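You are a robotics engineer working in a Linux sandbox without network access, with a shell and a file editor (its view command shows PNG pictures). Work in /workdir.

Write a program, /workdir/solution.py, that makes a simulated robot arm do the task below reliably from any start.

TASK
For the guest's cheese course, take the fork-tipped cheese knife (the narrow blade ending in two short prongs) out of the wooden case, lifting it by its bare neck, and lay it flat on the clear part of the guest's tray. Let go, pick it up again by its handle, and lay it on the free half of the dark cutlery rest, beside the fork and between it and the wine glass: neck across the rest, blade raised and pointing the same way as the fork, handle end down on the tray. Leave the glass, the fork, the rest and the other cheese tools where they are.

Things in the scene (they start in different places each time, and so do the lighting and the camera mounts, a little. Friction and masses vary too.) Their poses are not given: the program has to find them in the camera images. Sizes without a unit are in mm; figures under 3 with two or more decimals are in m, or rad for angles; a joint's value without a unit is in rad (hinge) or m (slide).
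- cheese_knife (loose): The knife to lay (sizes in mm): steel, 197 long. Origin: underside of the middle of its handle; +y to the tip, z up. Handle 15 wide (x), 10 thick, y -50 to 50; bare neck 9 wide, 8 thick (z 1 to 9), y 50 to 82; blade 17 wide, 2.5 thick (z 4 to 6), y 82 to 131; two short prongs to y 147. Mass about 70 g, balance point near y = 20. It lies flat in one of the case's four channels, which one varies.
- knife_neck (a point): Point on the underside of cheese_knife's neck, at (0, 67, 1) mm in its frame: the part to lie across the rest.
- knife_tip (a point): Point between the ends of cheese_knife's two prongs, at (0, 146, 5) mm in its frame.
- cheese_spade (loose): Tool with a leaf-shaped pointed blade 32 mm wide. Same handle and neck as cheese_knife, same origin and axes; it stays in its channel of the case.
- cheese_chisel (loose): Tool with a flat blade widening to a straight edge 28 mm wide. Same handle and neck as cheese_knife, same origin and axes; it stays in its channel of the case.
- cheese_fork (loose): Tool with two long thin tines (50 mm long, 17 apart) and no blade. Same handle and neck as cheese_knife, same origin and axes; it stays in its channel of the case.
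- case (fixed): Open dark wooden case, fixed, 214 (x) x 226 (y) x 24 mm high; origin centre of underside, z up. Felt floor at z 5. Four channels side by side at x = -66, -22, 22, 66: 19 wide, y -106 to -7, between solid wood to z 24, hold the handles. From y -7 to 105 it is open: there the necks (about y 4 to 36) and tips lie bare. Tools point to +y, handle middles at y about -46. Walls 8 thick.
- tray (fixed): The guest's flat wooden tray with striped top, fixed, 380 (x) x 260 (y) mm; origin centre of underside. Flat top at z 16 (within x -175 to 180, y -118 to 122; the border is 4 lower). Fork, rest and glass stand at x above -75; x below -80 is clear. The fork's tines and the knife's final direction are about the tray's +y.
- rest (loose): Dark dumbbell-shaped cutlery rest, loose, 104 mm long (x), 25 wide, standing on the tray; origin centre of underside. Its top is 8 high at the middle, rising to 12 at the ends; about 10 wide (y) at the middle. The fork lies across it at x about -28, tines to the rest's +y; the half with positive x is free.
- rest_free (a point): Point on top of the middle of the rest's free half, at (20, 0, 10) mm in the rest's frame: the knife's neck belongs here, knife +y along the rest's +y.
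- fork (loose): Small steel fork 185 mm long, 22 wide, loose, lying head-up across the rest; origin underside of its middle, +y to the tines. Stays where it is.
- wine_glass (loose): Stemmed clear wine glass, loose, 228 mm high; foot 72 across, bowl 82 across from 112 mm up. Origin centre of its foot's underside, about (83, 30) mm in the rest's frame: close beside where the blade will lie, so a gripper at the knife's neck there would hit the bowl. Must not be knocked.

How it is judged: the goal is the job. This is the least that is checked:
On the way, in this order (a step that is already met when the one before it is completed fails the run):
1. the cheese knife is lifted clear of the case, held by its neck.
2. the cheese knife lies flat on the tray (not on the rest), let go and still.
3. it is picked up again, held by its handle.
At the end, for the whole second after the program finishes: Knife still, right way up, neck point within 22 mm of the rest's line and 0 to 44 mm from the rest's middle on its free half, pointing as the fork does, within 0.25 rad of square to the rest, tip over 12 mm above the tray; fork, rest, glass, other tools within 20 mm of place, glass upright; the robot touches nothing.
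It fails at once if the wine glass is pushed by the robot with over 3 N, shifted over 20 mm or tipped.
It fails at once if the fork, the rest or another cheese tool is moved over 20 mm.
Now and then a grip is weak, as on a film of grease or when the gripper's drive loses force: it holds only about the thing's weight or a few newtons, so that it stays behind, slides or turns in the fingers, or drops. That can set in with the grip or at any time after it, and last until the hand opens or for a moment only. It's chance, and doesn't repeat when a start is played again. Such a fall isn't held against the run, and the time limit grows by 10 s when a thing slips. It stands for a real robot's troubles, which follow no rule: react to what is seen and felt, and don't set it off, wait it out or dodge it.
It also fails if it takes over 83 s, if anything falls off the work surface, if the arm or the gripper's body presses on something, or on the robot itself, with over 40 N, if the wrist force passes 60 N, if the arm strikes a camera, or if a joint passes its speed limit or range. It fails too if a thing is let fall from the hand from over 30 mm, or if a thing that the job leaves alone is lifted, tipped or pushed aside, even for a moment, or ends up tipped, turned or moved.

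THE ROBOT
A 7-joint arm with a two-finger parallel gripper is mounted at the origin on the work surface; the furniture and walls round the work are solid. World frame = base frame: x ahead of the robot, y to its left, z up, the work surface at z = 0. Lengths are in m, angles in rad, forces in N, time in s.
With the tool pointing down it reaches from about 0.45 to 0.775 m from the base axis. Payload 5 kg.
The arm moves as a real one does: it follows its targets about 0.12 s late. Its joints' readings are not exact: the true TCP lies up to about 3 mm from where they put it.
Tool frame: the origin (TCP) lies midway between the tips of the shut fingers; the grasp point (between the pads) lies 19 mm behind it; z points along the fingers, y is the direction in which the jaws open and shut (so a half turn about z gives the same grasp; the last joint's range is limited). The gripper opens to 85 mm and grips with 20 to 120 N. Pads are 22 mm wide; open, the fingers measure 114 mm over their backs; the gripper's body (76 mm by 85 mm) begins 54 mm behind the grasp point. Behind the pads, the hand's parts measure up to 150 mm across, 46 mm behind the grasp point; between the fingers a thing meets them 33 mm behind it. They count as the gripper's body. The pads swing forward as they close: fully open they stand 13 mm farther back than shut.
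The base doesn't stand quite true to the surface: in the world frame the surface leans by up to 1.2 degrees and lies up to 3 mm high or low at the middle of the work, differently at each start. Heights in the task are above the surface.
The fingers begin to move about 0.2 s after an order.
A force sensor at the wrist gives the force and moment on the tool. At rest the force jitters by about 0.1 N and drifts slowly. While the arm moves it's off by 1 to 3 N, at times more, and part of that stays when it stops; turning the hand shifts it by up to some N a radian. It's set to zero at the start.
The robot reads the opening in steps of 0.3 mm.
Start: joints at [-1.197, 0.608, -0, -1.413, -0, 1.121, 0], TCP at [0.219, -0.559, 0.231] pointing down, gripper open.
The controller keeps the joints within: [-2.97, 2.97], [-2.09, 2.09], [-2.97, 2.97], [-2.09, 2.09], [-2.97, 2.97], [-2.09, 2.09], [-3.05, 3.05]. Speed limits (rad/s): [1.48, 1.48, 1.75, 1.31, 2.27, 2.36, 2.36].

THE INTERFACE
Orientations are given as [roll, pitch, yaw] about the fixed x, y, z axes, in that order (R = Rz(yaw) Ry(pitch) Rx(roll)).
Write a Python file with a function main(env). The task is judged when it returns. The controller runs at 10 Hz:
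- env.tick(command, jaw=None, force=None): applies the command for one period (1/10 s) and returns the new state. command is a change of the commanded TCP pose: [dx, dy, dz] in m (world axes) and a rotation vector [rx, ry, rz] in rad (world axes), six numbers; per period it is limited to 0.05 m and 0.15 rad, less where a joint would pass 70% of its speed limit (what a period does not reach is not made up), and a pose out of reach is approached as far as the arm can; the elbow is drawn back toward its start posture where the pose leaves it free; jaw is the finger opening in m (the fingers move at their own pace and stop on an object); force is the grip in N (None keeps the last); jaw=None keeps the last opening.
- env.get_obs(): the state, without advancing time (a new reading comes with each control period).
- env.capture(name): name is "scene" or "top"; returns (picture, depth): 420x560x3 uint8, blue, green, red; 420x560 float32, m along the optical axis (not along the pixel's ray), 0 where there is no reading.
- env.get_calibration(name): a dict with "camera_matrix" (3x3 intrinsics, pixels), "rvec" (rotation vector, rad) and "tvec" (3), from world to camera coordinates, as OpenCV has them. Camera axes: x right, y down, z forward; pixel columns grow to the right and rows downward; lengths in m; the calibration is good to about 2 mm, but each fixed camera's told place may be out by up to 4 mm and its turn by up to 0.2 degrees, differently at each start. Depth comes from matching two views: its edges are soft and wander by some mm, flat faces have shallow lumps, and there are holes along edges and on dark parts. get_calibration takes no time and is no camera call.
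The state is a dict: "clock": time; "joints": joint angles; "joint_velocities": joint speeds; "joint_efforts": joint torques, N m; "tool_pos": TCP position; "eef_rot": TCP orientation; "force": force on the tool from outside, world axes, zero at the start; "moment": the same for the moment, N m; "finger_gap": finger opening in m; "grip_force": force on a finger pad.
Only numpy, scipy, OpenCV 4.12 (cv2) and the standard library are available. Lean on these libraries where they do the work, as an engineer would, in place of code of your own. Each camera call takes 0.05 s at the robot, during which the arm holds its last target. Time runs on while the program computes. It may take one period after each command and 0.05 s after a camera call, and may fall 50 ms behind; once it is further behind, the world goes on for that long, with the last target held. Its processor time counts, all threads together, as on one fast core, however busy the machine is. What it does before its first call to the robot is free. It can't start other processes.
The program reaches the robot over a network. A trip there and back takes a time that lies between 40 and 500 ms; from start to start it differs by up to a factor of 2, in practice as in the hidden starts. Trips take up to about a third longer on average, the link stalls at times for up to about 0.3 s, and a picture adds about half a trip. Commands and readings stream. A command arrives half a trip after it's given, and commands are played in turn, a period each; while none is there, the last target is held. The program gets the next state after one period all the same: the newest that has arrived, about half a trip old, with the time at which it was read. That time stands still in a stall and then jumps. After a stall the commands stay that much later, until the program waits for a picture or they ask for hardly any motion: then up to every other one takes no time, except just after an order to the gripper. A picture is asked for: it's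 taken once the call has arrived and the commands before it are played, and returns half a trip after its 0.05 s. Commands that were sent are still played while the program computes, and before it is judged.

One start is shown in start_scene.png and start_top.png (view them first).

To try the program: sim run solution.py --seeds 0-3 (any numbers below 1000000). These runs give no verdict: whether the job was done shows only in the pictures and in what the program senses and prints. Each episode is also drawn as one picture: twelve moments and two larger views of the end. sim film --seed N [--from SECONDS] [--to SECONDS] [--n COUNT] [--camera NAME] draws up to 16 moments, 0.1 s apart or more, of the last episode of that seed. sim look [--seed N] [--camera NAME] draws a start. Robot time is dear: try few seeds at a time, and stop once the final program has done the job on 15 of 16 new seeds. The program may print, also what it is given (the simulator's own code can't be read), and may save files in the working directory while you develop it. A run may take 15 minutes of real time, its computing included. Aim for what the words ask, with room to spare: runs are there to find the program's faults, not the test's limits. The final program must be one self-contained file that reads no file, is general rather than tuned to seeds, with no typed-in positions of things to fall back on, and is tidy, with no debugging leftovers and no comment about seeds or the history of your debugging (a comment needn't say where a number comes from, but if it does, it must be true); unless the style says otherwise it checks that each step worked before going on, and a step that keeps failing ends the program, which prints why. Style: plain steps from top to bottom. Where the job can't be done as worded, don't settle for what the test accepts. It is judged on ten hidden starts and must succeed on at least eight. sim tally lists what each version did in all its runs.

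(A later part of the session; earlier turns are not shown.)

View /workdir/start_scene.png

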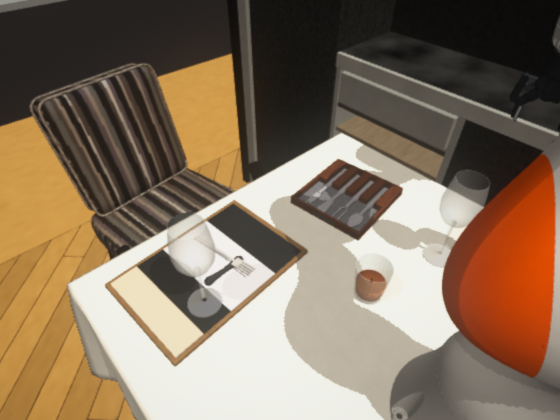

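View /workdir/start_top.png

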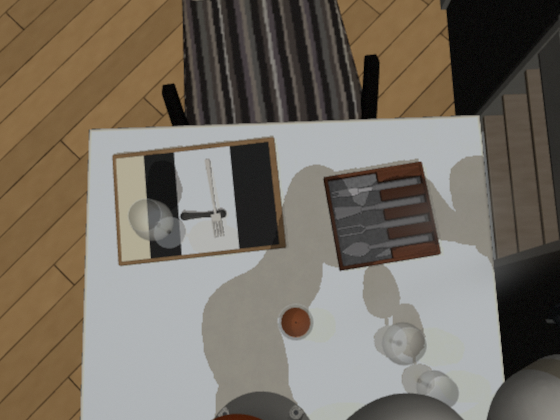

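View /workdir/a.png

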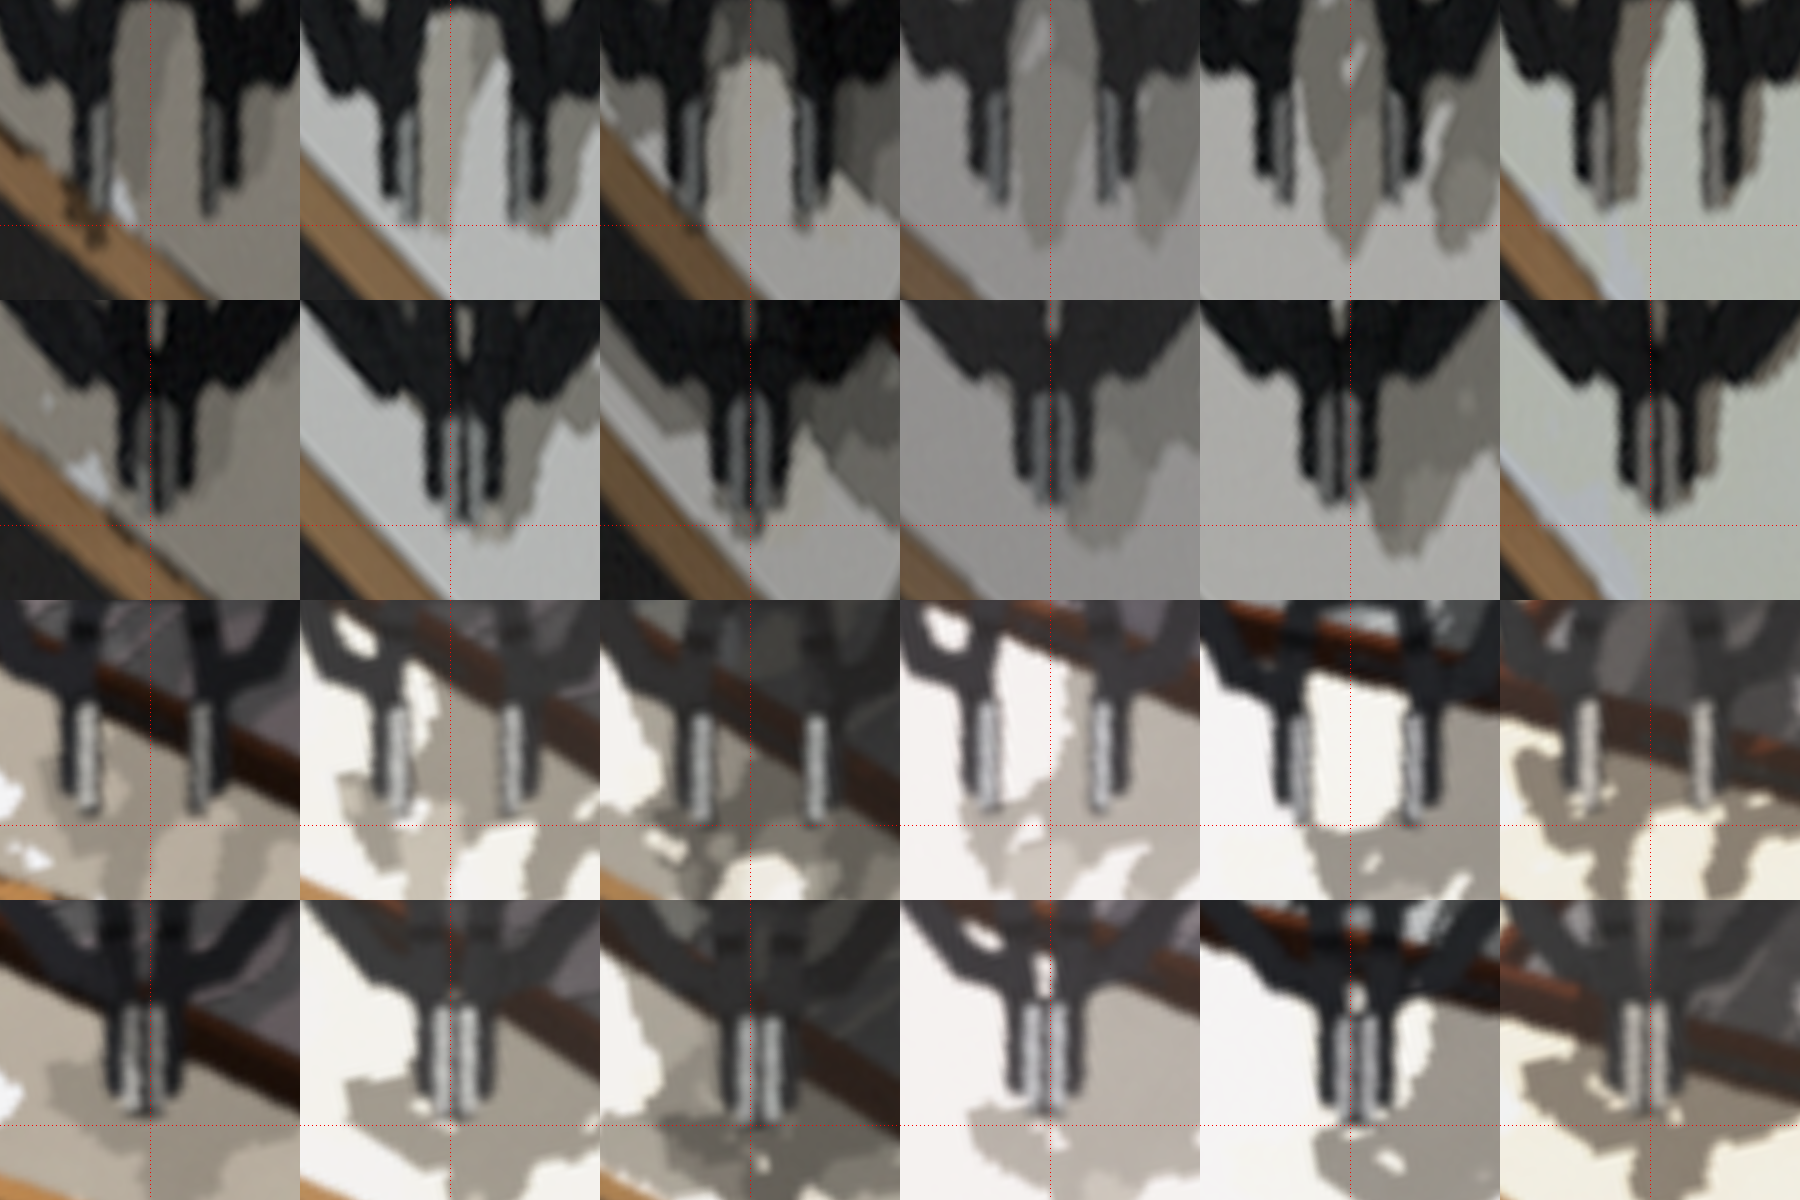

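```bash
cd /workdir; cat > solution.py <<'E'
"""Move the fork-tipped cheese knife from its case to the tray, then onto the cutlery rest.

Lengths are in mm and angles in rad. Positions are in the table frame: the robot's base
frame, leaned and lifted so that the table top is z = 0. Things are found by fitting
patterns of their known shapes to the pictures. The steps of the job are in main().
"""
from dataclasses import dataclass

import cv2
import numpy as np
from scipy import ndimage, optimize
from scipy.spatial.transform import Rotation

MM = 1e-3
PERIOD = 0.1
TRIES = 4

FELT_Z = 5
TRAY_Z = 16
CHANNELS_X = (-66, -22, 22, 66)
CLEAR_PART_X = (-175, -80)
NECK_Y = 67
REST_PITCH = np.arctan2(9, 117)  # of the knife with its handle end on the tray, neck on the rest
GRIP_FORCE = 30

# The hand's axes in the frame of a knife that it grips squarely from above.
SQUARE_GRIP = Rotation.from_matrix([[0, -1, 0], [-1, 0, 0], [0, 0, -1]])


class Failure(Exception):
    """The job cannot go on."""


class Mishap(Exception):
    """A step went wrong in a way that another try may mend."""


# ---------------------------------------------------------------- geometry

class Pose:
    """Where a thing is: its origin, its turn about the vertical and the rise of its +y end."""

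    def __init__(self, origin, yaw, pitch=0.0):
        self.origin, self.yaw, self.pitch = np.array(origin, float), yaw, pitch
        self.rotation = Rotation.from_euler("xz", [pitch, yaw])

    @classmethod
    def through(cls, own_point, position, yaw, pitch=0.0):
        """The pose that brings a point of the thing to the given position."""
        return cls(position - cls([0, 0, 0], yaw, pitch).at(*own_point), yaw, pitch)

    def at(self, *point):
        return self.place(np.array(point, float))

    def place(self, points):
        return points @ self.rotation.as_matrix().T + self.origin

    def local(self, points):
        return (points - self.origin) @ self.rotation.as_matrix()

    def __str__(self):
        return f"{self.origin.round(1)} yaw {self.yaw:.3f} pitch {self.pitch:.3f}"


def wrap(angle):
    return (angle + np.pi) % (2 * np.pi) - np.pi


def up(height):
    return np.array([0.0, 0.0, height])


def grid(xs, ys, z=0.0):
    x, y = np.meshgrid(xs, ys)
    return np.dstack([x, y, np.full(x.shape, z)]).astype(float)


# ---------------------------------------------------------------- patterns

def box(x0, x1, y0, y1):
    return [(x0, y0), (x1, y0), (x1, y1), (x0, y1)]


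def mirrored(*half):
    return [*half, *[(-x, y) for x, y in reversed(half)]]


class Pattern:
    """Points on a flat face of a thing, each with the shade expected there.

    Layers are (outline, shade) pairs, painted in turn; a shade of None is left out.
    """

    def __init__(self, z, layers, count):
        corner = np.min(layers[0][0], axis=0)
        width, height = (2 * np.ptp(layers[0][0], axis=0)).astype(int)
        shade, known = np.zeros((2, height, width), np.float32)
        for outline, value in layers:
            cells = np.round(2 * (np.array(outline) - corner)).astype(np.int32)
            cv2.fillPoly(shade, [cells], value or 0)
            cv2.fillPoly(known, [cells], float(value is not None))
        shade = cv2.GaussianBlur(shade, (0, 0), 2.5)
        cells = np.random.default_rng(0).permutation(np.argwhere(known))[:count]
        self.points = np.c_[cells[:, ::-1] / 2 + corner, np.full(len(cells), z)]
        self.shades = shade[tuple(cells.T)]

    def likeness(self, camera, image, points):
        """Correlation of the image with the pattern, for each of many placings of its points."""
        seen = camera.sample(image, points)
        seen -= seen.mean(axis=-1, keepdims=True)
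        expected = self.shades - self.shades.mean()
        return seen @ expected / (np.linalg.norm(seen, axis=-1) * np.linalg.norm(expected) + 1e-6)


SHAFT = mirrored((7.5, -50), (7.5, 50), (4.5, 50), (4.5, 82))
HEADS = {
    "knife": mirrored((8.5, 82), (8.5, 131), (7, 131), (6.5, 147), (3.5, 147), (3, 131)),
    "spade": mirrored((5, 82), (13, 92), (16, 105), (12.5, 120), (1, 142)),
    "chisel": mirrored((6.5, 82), (14, 142)),
    "fork": mirrored((2, 81), (10, 93), (10, 144), (7, 144), (7, 94), (0, 85)),
}
TOOL_ENDS = {name: Pattern(7, [(box(-20, 20, 44, 142), 0), (SHAFT, 1), (head, 1)], 1200)
             for name, head in HEADS.items()}
KNIFE = Pattern(7, [(box(-17, 17, -62, 157), 0), (SHAFT, 1), (HEADS["knife"], 1)], 1500)
CASE = Pattern(24, [(box(-120, 120, -126, 126), 0), (box(-107, 107, -113, 113), 1),
                    (box(-99, 99, -7, 105), 0),
                    *[(box(x - 9.5, x + 9.5, -106, -7), 0) for x in CHANNELS_X]], 3000)
TRAY = Pattern(TRAY_Z, [(box(-184, 70, -125, 128), 0.5), (box(-175, 70, -118, 122), 0.1),
                        (box(-85, 45, -118, 122), 1), (box(-70, 70, -105, 105), None),
                        (box(-160, -100, -105, 105), None)], 3000)
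REST = Pattern(7, [(box(-64, 34, -20, 20), 1),
                   (mirrored((0, -5), (20, -6), (42, -9), (49, -7), (52, 0), (49, 7), (42, 9),
                             (20, 6), (0, 5)), 0),
                   (box(-42, -14, -20, 20), None)], 1200)
# The side of the shut fingers, across the jaws and along the hand: two light pads in black.
PADS = Pattern(0, [(box(-12, 12, -52, -14), 0), (box(-7.5, -1.3, -40.5, 0), 1),
                   (box(1.3, 7.5, -40.5, 0), 1)], 1000)


def search(score, spans):
    """The offsets within +-spans that give the best score, and that score."""
    best = optimize.differential_evolution(
        lambda offsets: -score(offsets.T), [(-s, s) for s in spans], popsize=12, maxiter=40,
        tol=2e-3, init="sobol", polish=False, vectorized=True, updating="deferred", rng=0)
    return best.x, -best.fun


def fit(pattern, views, guess, across, along, turn, rise=0, tilt=0):
    """The pose near the guess at which the pattern best fits the (camera, image) views."""
    def poses(offsets):
        angles = offsets[:, 3:] + [guess.pitch, guess.yaw]
        return guess.place(offsets[:, :3]), angles

    def score(offsets):
        origins, angles = poses(offsets)
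        axes = Rotation.from_euler("xz", angles).as_matrix()
        points = pattern.points @ axes.transpose(0, 2, 1) + origins[:, None]
        return np.mean([pattern.likeness(*view, points) for view in views], axis=0)

    offsets, likeness = search(score, [across, along, rise, tilt, turn])
    (origin,), ((pitch, yaw),) = poses(offsets[None])
    return Pose(origin, yaw, pitch), likeness


# ---------------------------------------------------------------- cameras

@dataclass
class Shot:
    colour: np.ndarray
    grey: np.ndarray
    depth: np.ndarray


class Camera:
    """A fixed camera, set into the table frame by the table top that it sees."""

    def __init__(self, env, name):
        self.env, self.name = env, name
        told = env.get_calibration(name)
        self.K = np.array(told["camera_matrix"])
        self.R = cv2.Rodrigues(np.array(told["rvec"], float))[0]
        self.t = np.ravel(told["tvec"]) / MM
        self.first = self.shoot()
        self.lean, self.table_z = self.table_plane()
        self.rebase(Rotation.from_rotvec(self.lean), up(self.table_z))

    def shoot(self):
        colour, depth = self.env.capture(self.name)
        colour = colour.astype(np.float32)
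        return Shot(colour, colour.mean(axis=2), np.where(depth > 0, depth / MM, np.nan))

    def table_plane(self):
        points = self.cloud(self.first)[::2, ::2].reshape(-1, 3)
        points = points[(abs(points[:, 2]) < 30) & (np.hypot(*points.T[:2]) > 250)]
        terms, z = np.c_[points[:, :2], np.ones(len(points))], points[:, 2]
        near = z < np.median(z) + 10
        for band in (10, 7, 6, 6, 6, 6):
            plane = np.linalg.lstsq(terms[near], z[near], rcond=None)[0]
            near = abs(terms @ plane - z) < band
        return np.array([plane[1], -plane[0], 0]), plane[2]

    def rebase(self, rotation, origin):
        """Work from now on in the frame that has this rotation and origin."""
        self.R, self.t = self.R @ rotation.as_matrix(), self.R @ origin + self.t

    def cloud(self, shot):
        v, u = np.indices(shot.depth.shape)
        rays = np.dstack([u, v, np.ones_like(u)]) @ np.linalg.inv(self.K).T
        return (rays * shot.depth[..., None] - self.t) @ self.R

    def heights(self, shot):
        return self.cloud(shot)[..., 2].astype(np.float32)

    def ray(self, point):
        ray = point + self.R.T @ self.t
        return ray / np.linalg.norm(ray)

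    def depth_of(self, points):
        return points @ self.R[2] + self.t[2]

    def project(self, points):
        q = points @ (self.K @ self.R).T + self.K @ self.t
        return (q[..., :2] / q[..., 2:]).astype(np.float32)

    def sample(self, image, points):
        """The image's values at a two-dimensional array of points in space."""
        return cv2.remap(image, self.project(points), None, cv2.INTER_LINEAR)


def log_grey(shot):
    return np.log(shot.grey + 10)


# ---------------------------------------------------------------- finding things

WORK_AREA = grid(np.arange(280, 800, 2), np.arange(-560, 560, 2), TRAY_Z)


def raised_rectangle(top, size):
    """The four poses that the low, raised rectangle nearest in size may have."""
    heights = top.sample(top.heights(top.first), WORK_AREA)
    raised = cv2.medianBlur(np.uint8((heights > 9) & (heights < 40)), 5)
    raised = cv2.morphologyEx(raised, cv2.MORPH_CLOSE, np.ones((9, 9)))
    outlines = cv2.findContours(raised, cv2.RETR_EXTERNAL, cv2.CHAIN_APPROX_SIMPLE)[0]
    if not outlines:
        raise Failure("nothing is seen on the table")
    centre, _, angle = min(map(cv2.minAreaRect, outlines),
                           key=lambda r: np.linalg.norm(2 * np.sort(r[1]) - np.sort(size)))
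    origin = [*(WORK_AREA[0, 0, :2] + 2 * np.array(centre)), 0]
    return [Pose(origin, wrap(np.radians(angle + 90 * k))) for k in range(4)]


def find(name, pattern, view, guesses, shift, turn, least):
    """Fit the pattern from the likeliest of the guesses, and insist on a good fit."""
    guess = max(guesses, key=lambda g: pattern.likeness(*view, g.place(pattern.points)[None])[0])
    pose, likeness = fit(pattern, [view], guess, shift, shift, turn)
    print(f"{name}: {pose}, likeness {likeness:.2f}")
    if likeness < least:
        raise Failure(f"the {name} is not recognised")
    return pose


class Table:
    """The two cameras and the things they show, surveyed with the arm at its start."""

    def __init__(self, env):
        top, side = self.top, self.side = Camera(env, "top"), Camera(env, "scene")
        self.tray = find("tray", TRAY, (top, top.first.grey),
                         raised_rectangle(top, (380, 260)), 15, 0.08, 0.7)

        # The cameras' told places differ: make them agree on the tray.
        seen = find("tray from the side", TRAY, (side, side.first.grey), [self.tray], 20, 0.03, 0.6)
        side.rebase(seen.rotation, seen.origin)
        side.rebase(self.tray.rotation.inv(), self.tray.local(np.zeros(3)))

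        blue, _, red = cv2.split(top.first.colour)
        wood = (red - blue) / (red + blue + 20)
        self.case = find("case", CASE, (top, wood), raised_rectangle(top, (214, 226)), 12, 0.08, 0.6)
        self.rest = self.find_rest()
        self.glass = self.find_glass()
        self.knife_start, self.knife_likeness = self.identify_knife()

    def find_rest(self):
        """The rest is the dark bar across the tray's white stripe."""
        view = self.top, log_grey(self.top.first)
        guesses = [Pose(self.tray.at(x, y, TRAY_Z), self.tray.yaw + turn)
                   for x in range(-30, 31, 6) for y in range(-60, 81, 4) for turn in (-0.15, 0, 0.15)]
        return find("rest", REST, view, guesses, 8, 0.2, 0.55)

    def find_glass(self):
        """The middle of the wine glass's bowl, seen from above."""
        points = self.top.cloud(self.top.first).reshape(-1, 3)
        near = np.hypot(*(points - self.rest.at(83, 30, 0)).T[:2]) < 70
        bowl = points[near & (points[:, 2] > TRAY_Z + 120), :2]
        if len(bowl) < 100:
            raise Failure("the wine glass is not seen beside the rest")
        return np.percentile(bowl, [2, 98], axis=0).mean(axis=0)

    def identify_knife(self):
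        """Share the four channels out among the four tools, by the shapes of their heads."""
        views = [(self.top, log_grey(self.top.first))]
        fits = [[fit(pattern, views, Pose(self.case.at(x, -46, FELT_Z), self.case.yaw), 5, 7, 0)
                 for x in CHANNELS_X] for pattern in TOOL_ENDS.values()]
        likeness = np.array([[f[1] for f in row] for row in fits])
        row = list(TOOL_ENDS).index("knife")
        channel = optimize.linear_sum_assignment(likeness, maximize=True)[1][row]
        print(f"knife in channel {channel}: {fits[row][channel][0]}, likeness {likeness[row].round(2)}")
        if likeness[row, channel] < 0.5:
            raise Failure("the knife is not recognised in the case")
        return fits[row][channel]

    def finger_offset(self, position, rotation):
        """How far the shut fingers are seen from where the arm's joints put them."""
        views = [(camera, camera.shoot().grey) for camera in (self.top, self.side)]
        across, along, _ = PADS.points.T
        points = position + rotation.apply(np.c_[np.full(len(across), -11), across, along])
        offset, likeness = search(
            lambda offsets: np.mean([PADS.likeness(*view, points + offsets[:, None])
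                                     for view in views], axis=0), [14, 14, 12])
        print(f"fingers seen off by {offset.round(1)}, likeness {likeness:.2f}")
        if likeness < 0.6:
            raise Mishap("the fingers are not recognised")
        return offset

    def novelty(self, camera, shot):
        """An image of how strongly each pixel shows a thing that was not there at first."""
        changed = np.abs(shot.colour - camera.first.colour).max(axis=2)
        # Where the knife lay at first, only what is brighter than the felt counts.
        vacated = np.zeros(changed.shape, np.uint8)
        outline = self.knife_start.place(np.c_[box(-13, 13, -55, 152), np.full(4, 6)])
        cv2.fillPoly(vacated, [camera.project(outline).round().astype(np.int32)], 1)
        felt = np.median(camera.sample(camera.first.grey,
                                       self.case.place(grid([-44, 0, 44], range(5, 35), FELT_Z))))
        changed = np.where(vacated, shot.grey - 1.1 * felt, changed)
        risen = np.nan_to_num(camera.heights(shot) - camera.heights(camera.first))
        risen = cv2.GaussianBlur(np.clip(risen, -10, 10), (0, 0), 1)
        return np.float32(np.clip(changed / 20, 0, 1) + np.clip(risen / 8, 0, 1))

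    def knife_on_clear_part(self, expected):
        """The knife lying flat near where it was laid, bright on the black stripe, or None."""
        pose, likeness = fit(KNIFE, [(self.side, log_grey(self.side.shoot()))], expected, 12, 20, 0.15)
        print(f"knife on the tray: {pose}, likeness {likeness:.2f}")
        return pose if likeness > 0.7 else None

    def knife_anywhere(self):
        """Find the knife wherever it lies. The arm must be at its start, as in the first pictures."""
        shots = {camera: camera.shoot() for camera in (self.top, self.side)}
        pose, likeness = fit(TOOL_ENDS["knife"], [(self.top, log_grey(shots[self.top]))],
                             self.knife_start, 5, 10, 0)
        if likeness > 0.85 * self.knife_likeness:
            print(f"knife in its channel: {pose}")
            return pose

        views = [(camera, self.novelty(camera, shot)) for camera, shot in shots.items()]
        plan = self.top.sample(views[0][1], WORK_AREA[::2, ::2])
        bar = np.zeros((53, 53), np.float32)
        bar[2:51, 22:31], bar[2:51, 24:29] = -1.25, 1
        yaws = np.arange(0, np.pi, 0.06)
        responses = np.array([cv2.filter2D(plan, -1, ndimage.rotate(
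            bar, -np.degrees(yaw), reshape=False, order=1)) for yaw in yaws])
        k, row, column = np.unravel_index(responses.argmax(), responses.shape)
        middle = WORK_AREA[2 * row, 2 * column] + up(2)
        pose, likeness = max((fit(KNIFE, views, Pose.through((0, 48, 0), middle, yaw), 10, 30, 0.12, 20, 0.3)
                              for yaw in (yaws[k], yaws[k] - np.pi)), key=lambda f: f[1])
        pose, likeness = fit(KNIFE, views, pose, 3, 8, 0.03, 5, 0.06)
        print(f"knife found: {pose}, likeness {likeness:.2f}")
        if likeness < 0.45:
            raise Failure("the knife is nowhere to be seen")
        return pose

    def swing_in_hand(self, expected, grip_y):
        """The angle by which the held knife has swung about the grip, from the side's depth."""
        depth = np.float32(self.side.shoot().depth)
        ys = np.array([y for y in range(-44, 128, 3) if abs(y - grip_y) > 20])
        swings = np.linspace(-0.6, 0.6, 61)
        pivot = 0, grip_y, 5
        points = np.array([
            Pose.through(pivot, expected.at(*pivot), expected.yaw, expected.pitch + swing)
            .place(grid([0], ys, 7)[:, 0]) for swing in swings])
        miss = self.side.sample(depth, points) - self.side.depth_of(points)
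        agreement = np.nansum(np.exp(-(miss / 8) ** 2), axis=1)
        print(f"knife in hand: swing {swings[agreement.argmax()]:.2f}, agreement {agreement.max():.0f}")
        return swings[agreement.argmax()]


# ---------------------------------------------------------------- the arm

class Arm:
    """Moves the fingertips in the table frame, watching the wrist force and the grip."""

    def __init__(self, env, table):
        self.env = env
        self.lean = Rotation.from_rotvec((table.top.lean + table.side.lean) / 2)
        self.shift = up(-(table.top.table_z + table.side.table_z) / 2)
        self.state = env.get_obs()
        self.position, self.rotation = self.measured()  # the commanded pose from here on
        self.start = self.position, self.rotation
        self.held_width = None

    def measured(self):
        back = self.lean.inv()
        return (back.apply(self.state["tool_pos"] / MM) + self.shift,
                back * Rotation.from_euler("xyz", self.state["eef_rot"]))

    def correct(self, offset):
        """Take in that the fingers really are this far from where they were thought to be."""
        self.shift = self.shift + offset
        self.position = self.position + offset
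        self.start = self.start[0] + offset, self.start[1]

    def tick(self, position=None, rotation=None, **grip):
        position = self.position if position is None else position
        rotation = self.rotation if rotation is None else rotation
        step = self.lean.apply([(position - self.position) * MM,
                                (rotation * self.rotation.inv()).as_rotvec()])
        self.position, self.rotation = position, rotation
        self.state = self.env.tick(step.ravel(), **grip)
        if self.held_width and self.gap < self.held_width / 2:
            self.held_width = None
            raise Mishap("the knife slipped out of the fingers")

    @property
    def gap(self):
        return self.state["finger_gap"] / MM

    def wait(self, done, seconds):
        for _ in range(round(seconds / PERIOD)):
            self.tick()
            if done():
                return True
        return False

    def arrived(self):
        position, rotation = self.measured()
        return (np.linalg.norm(position - self.position) < 0.4
                and (rotation * self.rotation.inv()).magnitude() < 0.004)

    def move(self, *waypoints, speed=250):
        """Go through the (position, rotation) waypoints with rounded corners; stop at the last."""
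        for _ in range(2):
            first = self.rotation
            knots = np.array([[*p, *(r * first.inv()).as_rotvec()]
                              for p, r in [(self.position, first), *waypoints]])
            legs = np.linalg.norm(np.diff(knots, axis=0).reshape(-1, 2, 3), axis=2)
            times = np.r_[0, np.cumsum(np.max(legs / [speed, 0.9], axis=1) + 1e-6)]
            ticks = np.arange(-PERIOD, times[-1] + 3 * PERIOD, PERIOD)
            path = np.transpose([np.interp(ticks, times, column) for column in knots.T])
            path = ndimage.convolve1d(path, np.array([1, 2, 2, 2, 1]) / 8, axis=0, mode="nearest")
            force = self.state["force"]
            for point in path:
                self.tick(point[:3], Rotation.from_rotvec(point[3:]) * first)
                if np.linalg.norm(self.state["force"]) > np.linalg.norm(force) + 15:
                    self.tick(*self.measured())
                    raise Mishap("the hand met something on its way")
            if self.wait(self.arrived, 1.6):
                return
            # The controller cut some steps short: carry on from where the arm is.
            self.position, self.rotation = self.measured()
            waypoints = waypoints[-1:]
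        raise Failure(f"the arm cannot reach {waypoints[-1][0].round()}")

    def rise(self, height, speed=100):
        self.move((self.position + up(height), self.rotation), speed=speed)

    def feel_down(self, lowest, firm_above=np.inf):
        """Creep down to the lowest height; return the height of a touch on the way, or None.

        The arm is stiff and its readings come late, so the command never leads them by
        more than a millimetre. Above firm_above, only a hard touch counts.
        """
        rest_force = self.state["force"][2]
        for _ in range(round(15 / PERIOD)):
            z = self.measured()[0][2]
            if self.state["force"][2] - rest_force > (10 if z > firm_above else 2):
                self.tick(np.r_[self.position[:2], z + 0.3])
                return z
            if z < lowest + 0.2:
                return None
            self.tick(np.r_[self.position[:2], max(z - 1, self.position[2] - 0.4, lowest)])
        raise Failure("the arm does not go down")

    def set_jaw(self, opening):
        self.held_width = None
        self.tick(jaw=opening * MM, force=GRIP_FORCE)

    def await_jaw(self, opening):
        if not self.wait(lambda: abs(self.gap - opening) < 1, 3):
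            raise Mishap(f"the fingers stop at {self.gap:.1f} mm instead of {opening}")

    def grip(self, width):
        """Close on a thing of about this width."""
        before, gaps = self.gap, {}

        def stopped():
            gaps[self.state["clock"]] = self.gap
            return len(gaps) > 3 and self.gap < before - 2 and np.ptp(list(gaps.values())[-4:]) < 0.4

        self.set_jaw(0)
        self.wait(stopped, 3)
        print(f"gripped {self.gap:.1f} mm with {self.state['grip_force']:.0f} N")
        if abs(self.gap - width) > 3:
            raise Mishap(f"the fingers closed to {self.gap:.1f} mm on a part {width} wide")
        self.held_width = self.gap


# ---------------------------------------------------------------- handling the knife

@dataclass
class Grip:
    """How the knife is held."""
    y: float        # place along the knife
    width: float
    opening: float  # of the jaws, going in and coming away
    lean: float     # of the hand toward the handle end
    z: float = 0.0  # fingertips above the knife's underside

    def hand(self, knife):
        """The hand's pose that goes with a pose of the knife."""
        return (knife.at(0, self.y, self.z),
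                knife.rotation * Rotation.from_euler("x", self.lean) * SQUARE_GRIP)

    @property
    def corner(self):
        """How far the leaning pads' low corner is below the middle of their tips."""
        return 11 * np.sin(self.lean)


def raised(knife, height):
    return Pose(knife.origin + up(height), knife.yaw, knife.pitch)


def round_the_base(start, end, height):
    """Waypoints on an arc at the given height, which keeps outside the tall glasses near the base."""
    bearings = [np.arctan2(p[1], p[0]) for p, _ in (start, end)]
    radii = [np.hypot(*p[:2]) for p, _ in (start, end)]
    turn = (end[1] * start[1].inv()).as_rotvec()
    waypoints = []
    for share in (0.25, 0.5, 0.75):
        bearing = np.interp(share, [0, 1], bearings)
        radius = max(np.interp(share, [0, 1], radii), 560)
        waypoints.append((np.array([radius * np.cos(bearing), radius * np.sin(bearing), height]),
                          Rotation.from_rotvec(share * turn) * start[1]))
    return waypoints


def travel(arm, end):
    """A long move of the empty hand, above the low things."""
    start = arm.position, arm.rotation
    arm.move(*round_the_base(start, end, 140), end, speed=400)


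def calibrate_hand(arm, table):
    """Show the side of the shut fingers to both cameras, and learn where they really are."""
    spot = table.case.at(0, 125, 60)
    from_top, from_side = table.top.ray(spot), table.side.ray(spot)
    jaws = np.cross(from_top, from_side)
    jaws /= np.linalg.norm(jaws)
    along = Rotation.from_rotvec(-0.75 * jaws).apply(from_top)
    if np.cross(jaws, along) @ from_side < 0:
        jaws = -jaws
    showing = Rotation.from_matrix(np.c_[np.cross(jaws, along), jaws, along])
    arm.set_jaw(0)
    travel(arm, (spot, showing))
    for _ in range(TRIES):
        try:
            arm.await_jaw(0)
            return arm.correct(table.finger_offset(*arm.measured()))
        except Mishap as mishap:
            print(mishap)
            arm.rise(15)
    raise Failure("the cameras do not find the fingers")


def pick_up(arm, table, knife, grip, height):
    """From above the knife: grip it, lift it to the height and check how it hangs."""
    grip.z = grip.corner
    position, rotation = grip.hand(knife)
    arm.await_jaw(grip.opening)
    arm.move((position + up(4), rotation), speed=70)
    ground = arm.feel_down(position[2] - 4)
    print(f"DBG ground {None if ground is None else round(ground - position[2], 1)}")
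    if ground is not None:
        knife = raised(knife, ground - position[2])
        arm.move((np.r_[position[:2], ground + 1], rotation))
    grip.z = knife.local(arm.position)[2]
    arm.grip(grip.width)

    knife = raised(knife, max(height - knife.origin[2], 25))
    arm.move(grip.hand(knife), speed=60)
    if abs(table.swing_in_hand(knife, grip.y)) > 0.13:
        lay_down(arm, raised(knife, position[2] - arm.position[2]), grip)
        raise Mishap("the knife turned in the fingers and was put back")
    return knife


def lay_down(arm, knife, grip):
    """From above: lower the knife to its pose, feel it land, let go and rise.

    A knife that has swung in the fingers lands on one end early and is eased level.
    """
    position, rotation = grip.hand(knife)
    arm.move((position + up(5), rotation), speed=40)
    ground = arm.feel_down(position[2] - 6, firm_above=position[2] + 2.5)
    print(f"DBG landed {None if ground is None else round(ground - position[2], 1)}")
    if ground is None:
        print("no touch felt under the knife")
    arm.set_jaw(grip.opening)
    arm.await_jaw(grip.opening)
    arm.rise(45)


def look_again(arm, table, opening):
    """Let go, clear the view and find the knife."""
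    arm.set_jaw(opening)
    arm.await_jaw(opening)
    arm.rise(max(80 - arm.position[2], 5))
    travel(arm, arm.start)
    return table.knife_anywhere()


def on_clear_part(table, knife):
    ends = table.tray.local(np.array([knife.at(0, -50, 0), knife.at(0, 147, 0)]))
    return (np.all((CLEAR_PART_X[0] < ends[:, 0]) & (ends[:, 0] < CLEAR_PART_X[1]))
            and np.all(abs(ends[:, 1]) < 120) and np.all(abs(ends[:, 2] - TRAY_Z) < 6))


def on_rest(table, knife):
    x, y, _ = table.rest.local(knife.at(0, NECK_Y, 1))
    turn = wrap(knife.yaw - table.rest.yaw)
    print(f"neck at ({x:.1f}, {y:.1f}) on the rest, turned {turn:.2f}")
    return abs(x - 20) < 14 and abs(y) < 13 and abs(turn) < 0.15


def case_to_tray(arm, table, knife):
    """Lift the knife by its neck and lay it on the clear part of the tray."""
    grip = Grip(y=66, width=9, opening=22, lean=0)
    by_handle = Grip(y=18, width=15, opening=28, lean=0.12)
    goal = Pose(table.tray.at(np.mean(CLEAR_PART_X), -46, TRAY_Z), table.tray.yaw)
    for attempt in range(TRIES):
        try:
            arm.set_jaw(grip.opening)
            above = grip.hand(raised(knife, 45))
            if attempt:
                travel(arm, above)
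            else:
                arm.move(above)
            knife = pick_up(arm, table, knife, grip, 42)
            # Blade first, then turn: should the handle sink, it trails along its own lane.
            neck, over_goal = (0, grip.y, 0), raised(goal, knife.origin[2] - TRAY_Z)
            trailing = Pose.through(neck, over_goal.at(*neck), knife.yaw + 0.4 * wrap(goal.yaw - knife.yaw))
            way = trailing.at(*neck) - knife.at(*neck)
            leaving = Pose.through(neck, knife.at(*neck) + 0.6 * way, np.arctan2(-way[0], way[1]))
            in_case = np.all(abs(table.case.local(knife.at(*neck))[:2]) < 115)
            route = [leaving, trailing, over_goal] if in_case else [over_goal]
            arm.move(*map(grip.hand, route), speed=180)
            lay_down(arm, goal, grip)
            arm.set_jaw(by_handle.opening)
            arm.move(by_handle.hand(raised(goal, 45)))
            knife = table.knife_on_clear_part(goal)
            if knife is None:
                raise Mishap("the knife is not where it was laid")
            print("DBG laid", goal.local(knife.origin).round(1), round(knife.yaw - goal.yaw, 3))
            return knife
        except Mishap as mishap:
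            print(mishap)
            knife = look_again(arm, table, grip.opening)
    raise Failure("the knife could not be brought to the tray")


def tray_to_rest(arm, table, knife):
    grip = Grip(y=18, width=15, opening=28, lean=0.12)
    goal = Pose.through((0, NECK_Y, 1), table.rest.at(20, 0, 11), table.rest.yaw, REST_PITCH + 0.01)
    for attempt in range(TRIES):
        try:
            arm.set_jaw(grip.opening)
            if attempt:
                travel(arm, grip.hand(raised(knife, 45)))
            knife = pick_up(arm, table, knife, grip, TRAY_Z + 34)
            arm.move(grip.hand(raised(goal, knife.origin[2] - goal.origin[2])), speed=150)
            lay_down(arm, goal, grip)
        except Mishap as mishap:
            print(mishap)
        knife = look_again(arm, table, grip.opening)
        if on_rest(table, knife):
            return
    raise Failure("the knife could not be laid on the rest")


def main(env):
    try:
        table = Table(env)
        arm = Arm(env, table)
        calibrate_hand(arm, table)
        knife = case_to_tray(arm, table, table.knife_start)
        tray_to_rest(arm, table, knife)
        print("done: the knife lies on the rest")
    except (Failure, Mishap) as reason:
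        print(f"stopped: {reason}")
E
cat > off.py <<'E'
import pickle,glob,time,sys,numpy as np,cv2
import solution as S
from scipy.spatial.transform import Rotation
class Env:
    def __init__(s,d): s.d=d;s.shot=None
    def get_calibration(s,n): return s.d[n+'_cal']
    def capture(s,n): return s.d[n][0] if s.shot is None else s.shot[n]
    def get_obs(s): return s.shot['obs']
def draw(t,cam,img,center,polys,size=(130,130),k=2):
    G=S.grid(np.arange(-size[0],size[0],1/k),np.arange(-size[1],size[1],1/k))
    im=cv2.convertScaleAbs(cam.sample(img,center.place(G)),alpha=1.3)
    for pose,pl in polys:
        p=center.local(pose.place(np.c_[pl,np.full(len(pl),7)]))[:,:2]
        cv2.polylines(im,[((p+size)*k*16).astype('i4')],True,(0,0,255),1,cv2.LINE_AA,4)
    return im
if __name__=='__main__':
  out=[]
  for f in sorted(glob.glob('data/[cf]*.pkl')):
    d=pickle.load(open(f,'rb'));e=Env(d);print(f);t0=time.process_time()
    t=S.Table(e);print('cpu',time.process_time()-t0,'glass',t.rest.local(np.r_[t.glass,16]).round(),'rest',t.tray.local(t.rest.origin).round(),t.rest.yaw-t.tray.yaw,t.case.local(t.knife_start.origin).round(1))
    if 'shots' in d:
        e.shot=d['shots'][1];a=S.Arm(e,t);t.finger_offset(*a.measured())
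    k=t.knife_start
    out.append(np.vstack([draw(t,t.top,t.top.first.colour,S.Pose(t.rest.at(0,0,7),t.rest.yaw),[(t.rest,S.box(-52,52,-10,10))],(90,60)),
      draw(t,t.top,t.top.first.colour,S.Pose(k.at(0,50,7),k.yaw),[(k,S.SHAFT),(k,S.HEADS['knife'])],(90,110))]))
  cv2.imwrite('a.png',np.vstack([np.hstack(out[:5]),np.hstack(out[5:10])]))
E
OMP_NUM_THREADS=1 OPENBLAS_NUM_THREADS=1 python3 off.py
```

View /workdir/a.png

```text
data/c0.pkl
tray: [526.  158.3   0. ] yaw 1.615 pitch 0.000, likeness 0.98
tray from the side: [531.  154.2   0. ] yaw 1.614 pitch 0.000, likeness 0.97
case: [ 506.3 -261.6    0. ] yaw 0.224 pitch 0.000, likeness 0.96
rest: [503.7 148.3  16. ] yaw 1.620 pitch 0.000, likeness 0.98
knife in channel 0: [ 453.2 -321.7    5. ] yaw 0.224 pitch 0.000, likeness [0.89 0.8  0.71 0.34]
cpu 1.4585384449999999 glass [81. 40.  0.] rest [-9. 23. 16.] 0.0051381534359802306 [-65.2 -46.8   5. ]
data/c1.pkl
tray: [557.4 146.9   0. ] yaw 1.655 pitch 0.000, likeness 0.97
tray from the side: [552.  149.5   0. ] yaw 1.655 pitch 0.000, likeness 0.96
case: [ 498.2 -308.8    0. ] yaw -0.203 pitch 0.000, likeness 0.98
rest: [524.9 132.6  16. ] yaw 1.490 pitch 0.000, likeness 0.88
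knife in channel 1: [ 467.7 -352.     5. ] yaw -0.203 pitch 0.000, likeness [0.51 0.91 0.73 0.79]
cpu 1.0911376069999998 glass [84. 36.  0.] rest [-12.  34.  16.] -0.16534603366866896 [-21.1 -48.4   5. ]
data/c2.pkl
tray: [543.7 140.9   0. ] yaw 1.544 pitch 0.000, likeness 0.98
tray from the side: [534.8 140.4   0. ] yaw 1.543 pitch 0.000, likeness 0.97
case: [ 519.5 -311.1    0. ] yaw -0.243 pitch 0.000, likeness 0.98
rest: [503.8 145.8  16. ] yaw 1.501 pitch 0.000, likeness 0.87
knife in channel 2: [ 531.9 -363.1    5. ] yaw -0.243 pitch 0.000, likeness [0.53 0.82 0.94 0.75]
cpu 1.1522058259999994 glass [81. 36.  0.] rest [ 4. 40. 16.] -0.042330432353432146 [ 24.5 -47.4   5. ]
data/c3.pkl
tray: [517.7 124.2   0. ] yaw 1.588 pitch 0.000, likeness 0.98
tray from the side: [518.  128.2   0. ] yaw 1.588 pitch 0.000, likeness 0.97
case: [ 484.6 -316.4    0. ] yaw 0.042 pitch 0.000, likeness 0.98
rest: [483.4 111.8  16. ] yaw 1.544 pitch 0.000, likeness 0.97
knife in channel 2: [ 509.3 -362.     5. ] yaw 0.042 pitch 0.000, likeness [0.7  0.35 0.9  0.75]
cpu 1.1290679850000007 glass [79. 39.  0.] rest [-12.  35.  16.] -0.04435060668656443 [ 22.7 -46.6   5. ]
data/f1998768.pkl
tray: [552.  117.2   0. ] yaw 1.642 pitch 0.000, likeness 0.99
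tray from the side: [554.8 118.1   0. ] yaw 1.650 pitch 0.000, likeness 0.95
case: [ 525.5 -275.5    0. ] yaw -0.110 pitch 0.000, likeness 0.97
rest: [515.3  95.6  16. ] yaw 1.459 pitch 0.000, likeness 0.97
knife in channel 3: [ 587.3 -331.     5. ] yaw -0.110 pitch 0.000, likeness [0.76 0.67 0.38 0.85]
cpu 1.1093021969999999 glass [80. 34.  0.] rest [-19.  38.  16.] -0.1824207791142336 [ 67.6 -48.4   5. ]
fingers seen off by [-1.  -1.1 -4.4], likeness 0.90
data/f1999169.pkl
tray: [536.2 120.9   0. ] yaw 1.565 pitch 0.000, likeness 0.99
tray from the side: [536.3 121.7   0. ] yaw 1.571 pitch 0.000, likeness 0.97
case: [ 530.3 -294.5    0. ] yaw -0.213 pitch 0.000, likeness 0.97
rest: [496.7 110.2  16. ] yaw 1.420 pitch 0.000, likeness 0.97
knife in channel 1: [ 501.6 -336.8    5. ] yaw -0.213 pitch 0.000, likeness [0.71 0.83 0.79 0.32]
cpu 1.1026736779999995 glass [80. 40.  0.] rest [-11.  39.  16.] -0.1454924054323794 [-19.1 -47.4   5. ]
fingers seen off by [-4.2  0.  -3.6], likeness 0.93
data/f2000385.pkl
tray: [537.7 117.2   0. ] yaw 1.576 pitch 0.000, likeness 0.98
tray from the side: [532.  118.5   0. ] yaw 1.571 pitch 0.000, likeness 0.95
case: [ 518.1 -269.2    0. ] yaw -0.133 pitch 0.000, likeness 0.97
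rest: [498.9 105.3  16. ] yaw 1.494 pitch 0.000, likeness 0.96
knife in channel 0: [ 448.2 -307.8    5. ] yaw -0.133 pitch 0.000, likeness [0.83 0.35 0.65 0.73]
cpu 1.1496622510000005 glass [81. 33.  0.] rest [-12.  39.  16.] -0.08118890435304249 [-64.1 -47.5   5. ]
fingers seen off by [ 1.6 -0.6 -2.4], likeness 0.94
data/f2000502.pkl
tray: [511.7 133.4   0. ] yaw 1.580 pitch 0.000, likeness 0.98
tray from the side: [513.8 135.4   0. ] yaw 1.579 pitch 0.000, likeness 0.96
case: [ 512.9 -308.1    0. ] yaw -0.060 pitch 0.000, likeness 0.98
rest: [474.7 111.7  16. ] yaw 1.484 pitch 0.000, likeness 0.96
knife in channel 1: [ 489.8 -356.4    5. ] yaw -0.060 pitch 0.000, likeness [0.4  0.85 0.77 0.71]
cpu 1.089216424 glass [80. 37.  0.] rest [-21.  37.  16.] -0.09644012013495074 [-20.1 -49.6   5. ]
fingers seen off by [ 1.3 -2.4 -5.6], likeness 0.86
data/f2012841.pkl
tray: [565.3 155.7   0. ] yaw 1.652 pitch 0.000, likeness 0.98
tray from the side: [555.1 157.1   0. ] yaw 1.653 pitch 0.000, likeness 0.95
case: [ 536.  -308.7    0. ] yaw 0.138 pitch 0.000, likeness 0.98
rest: [535.4 148.3  16. ] yaw 1.492 pitch 0.000, likeness 0.95
knife in channel 3: [ 609.8 -346.6    5. ] yaw 0.138 pitch 0.000, likeness [0.33 0.67 0.74 0.77]
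cpu 1.1660257660000006 glass [82. 32.  0.] rest [-5. 30. 16.] -0.15984972457291868 [ 68.  -47.7   5. ]
fingers seen off by [ 5.8  0.2 -3.8], likeness 0.76
data/f2014292.pkl
tray: [520.9 125.2   0. ] yaw 1.504 pitch 0.000, likeness 0.99
tray from the side: [525.  126.3   0. ] yaw 1.506 pitch 0.000, likeness 0.97
case: [ 496.6 -264.5    0. ] yaw 0.142 pitch 0.000, likeness 0.97
rest: [494.4 112.6  16. ] yaw 1.420 pitch 0.000, likeness 0.94
knife in channel 2: [ 525.5 -310.2    5. ] yaw 0.142 pitch 0.000, likeness [0.73 0.41 0.89 0.79]
cpu 1.2123731590000002 glass [80. 35.  0.] rest [-14.  26.  16.] -0.0842652780559201 [ 22.1 -49.3   5. ]
fingers seen off by [-1.9 -1.8 -0.6], likeness 0.94
```

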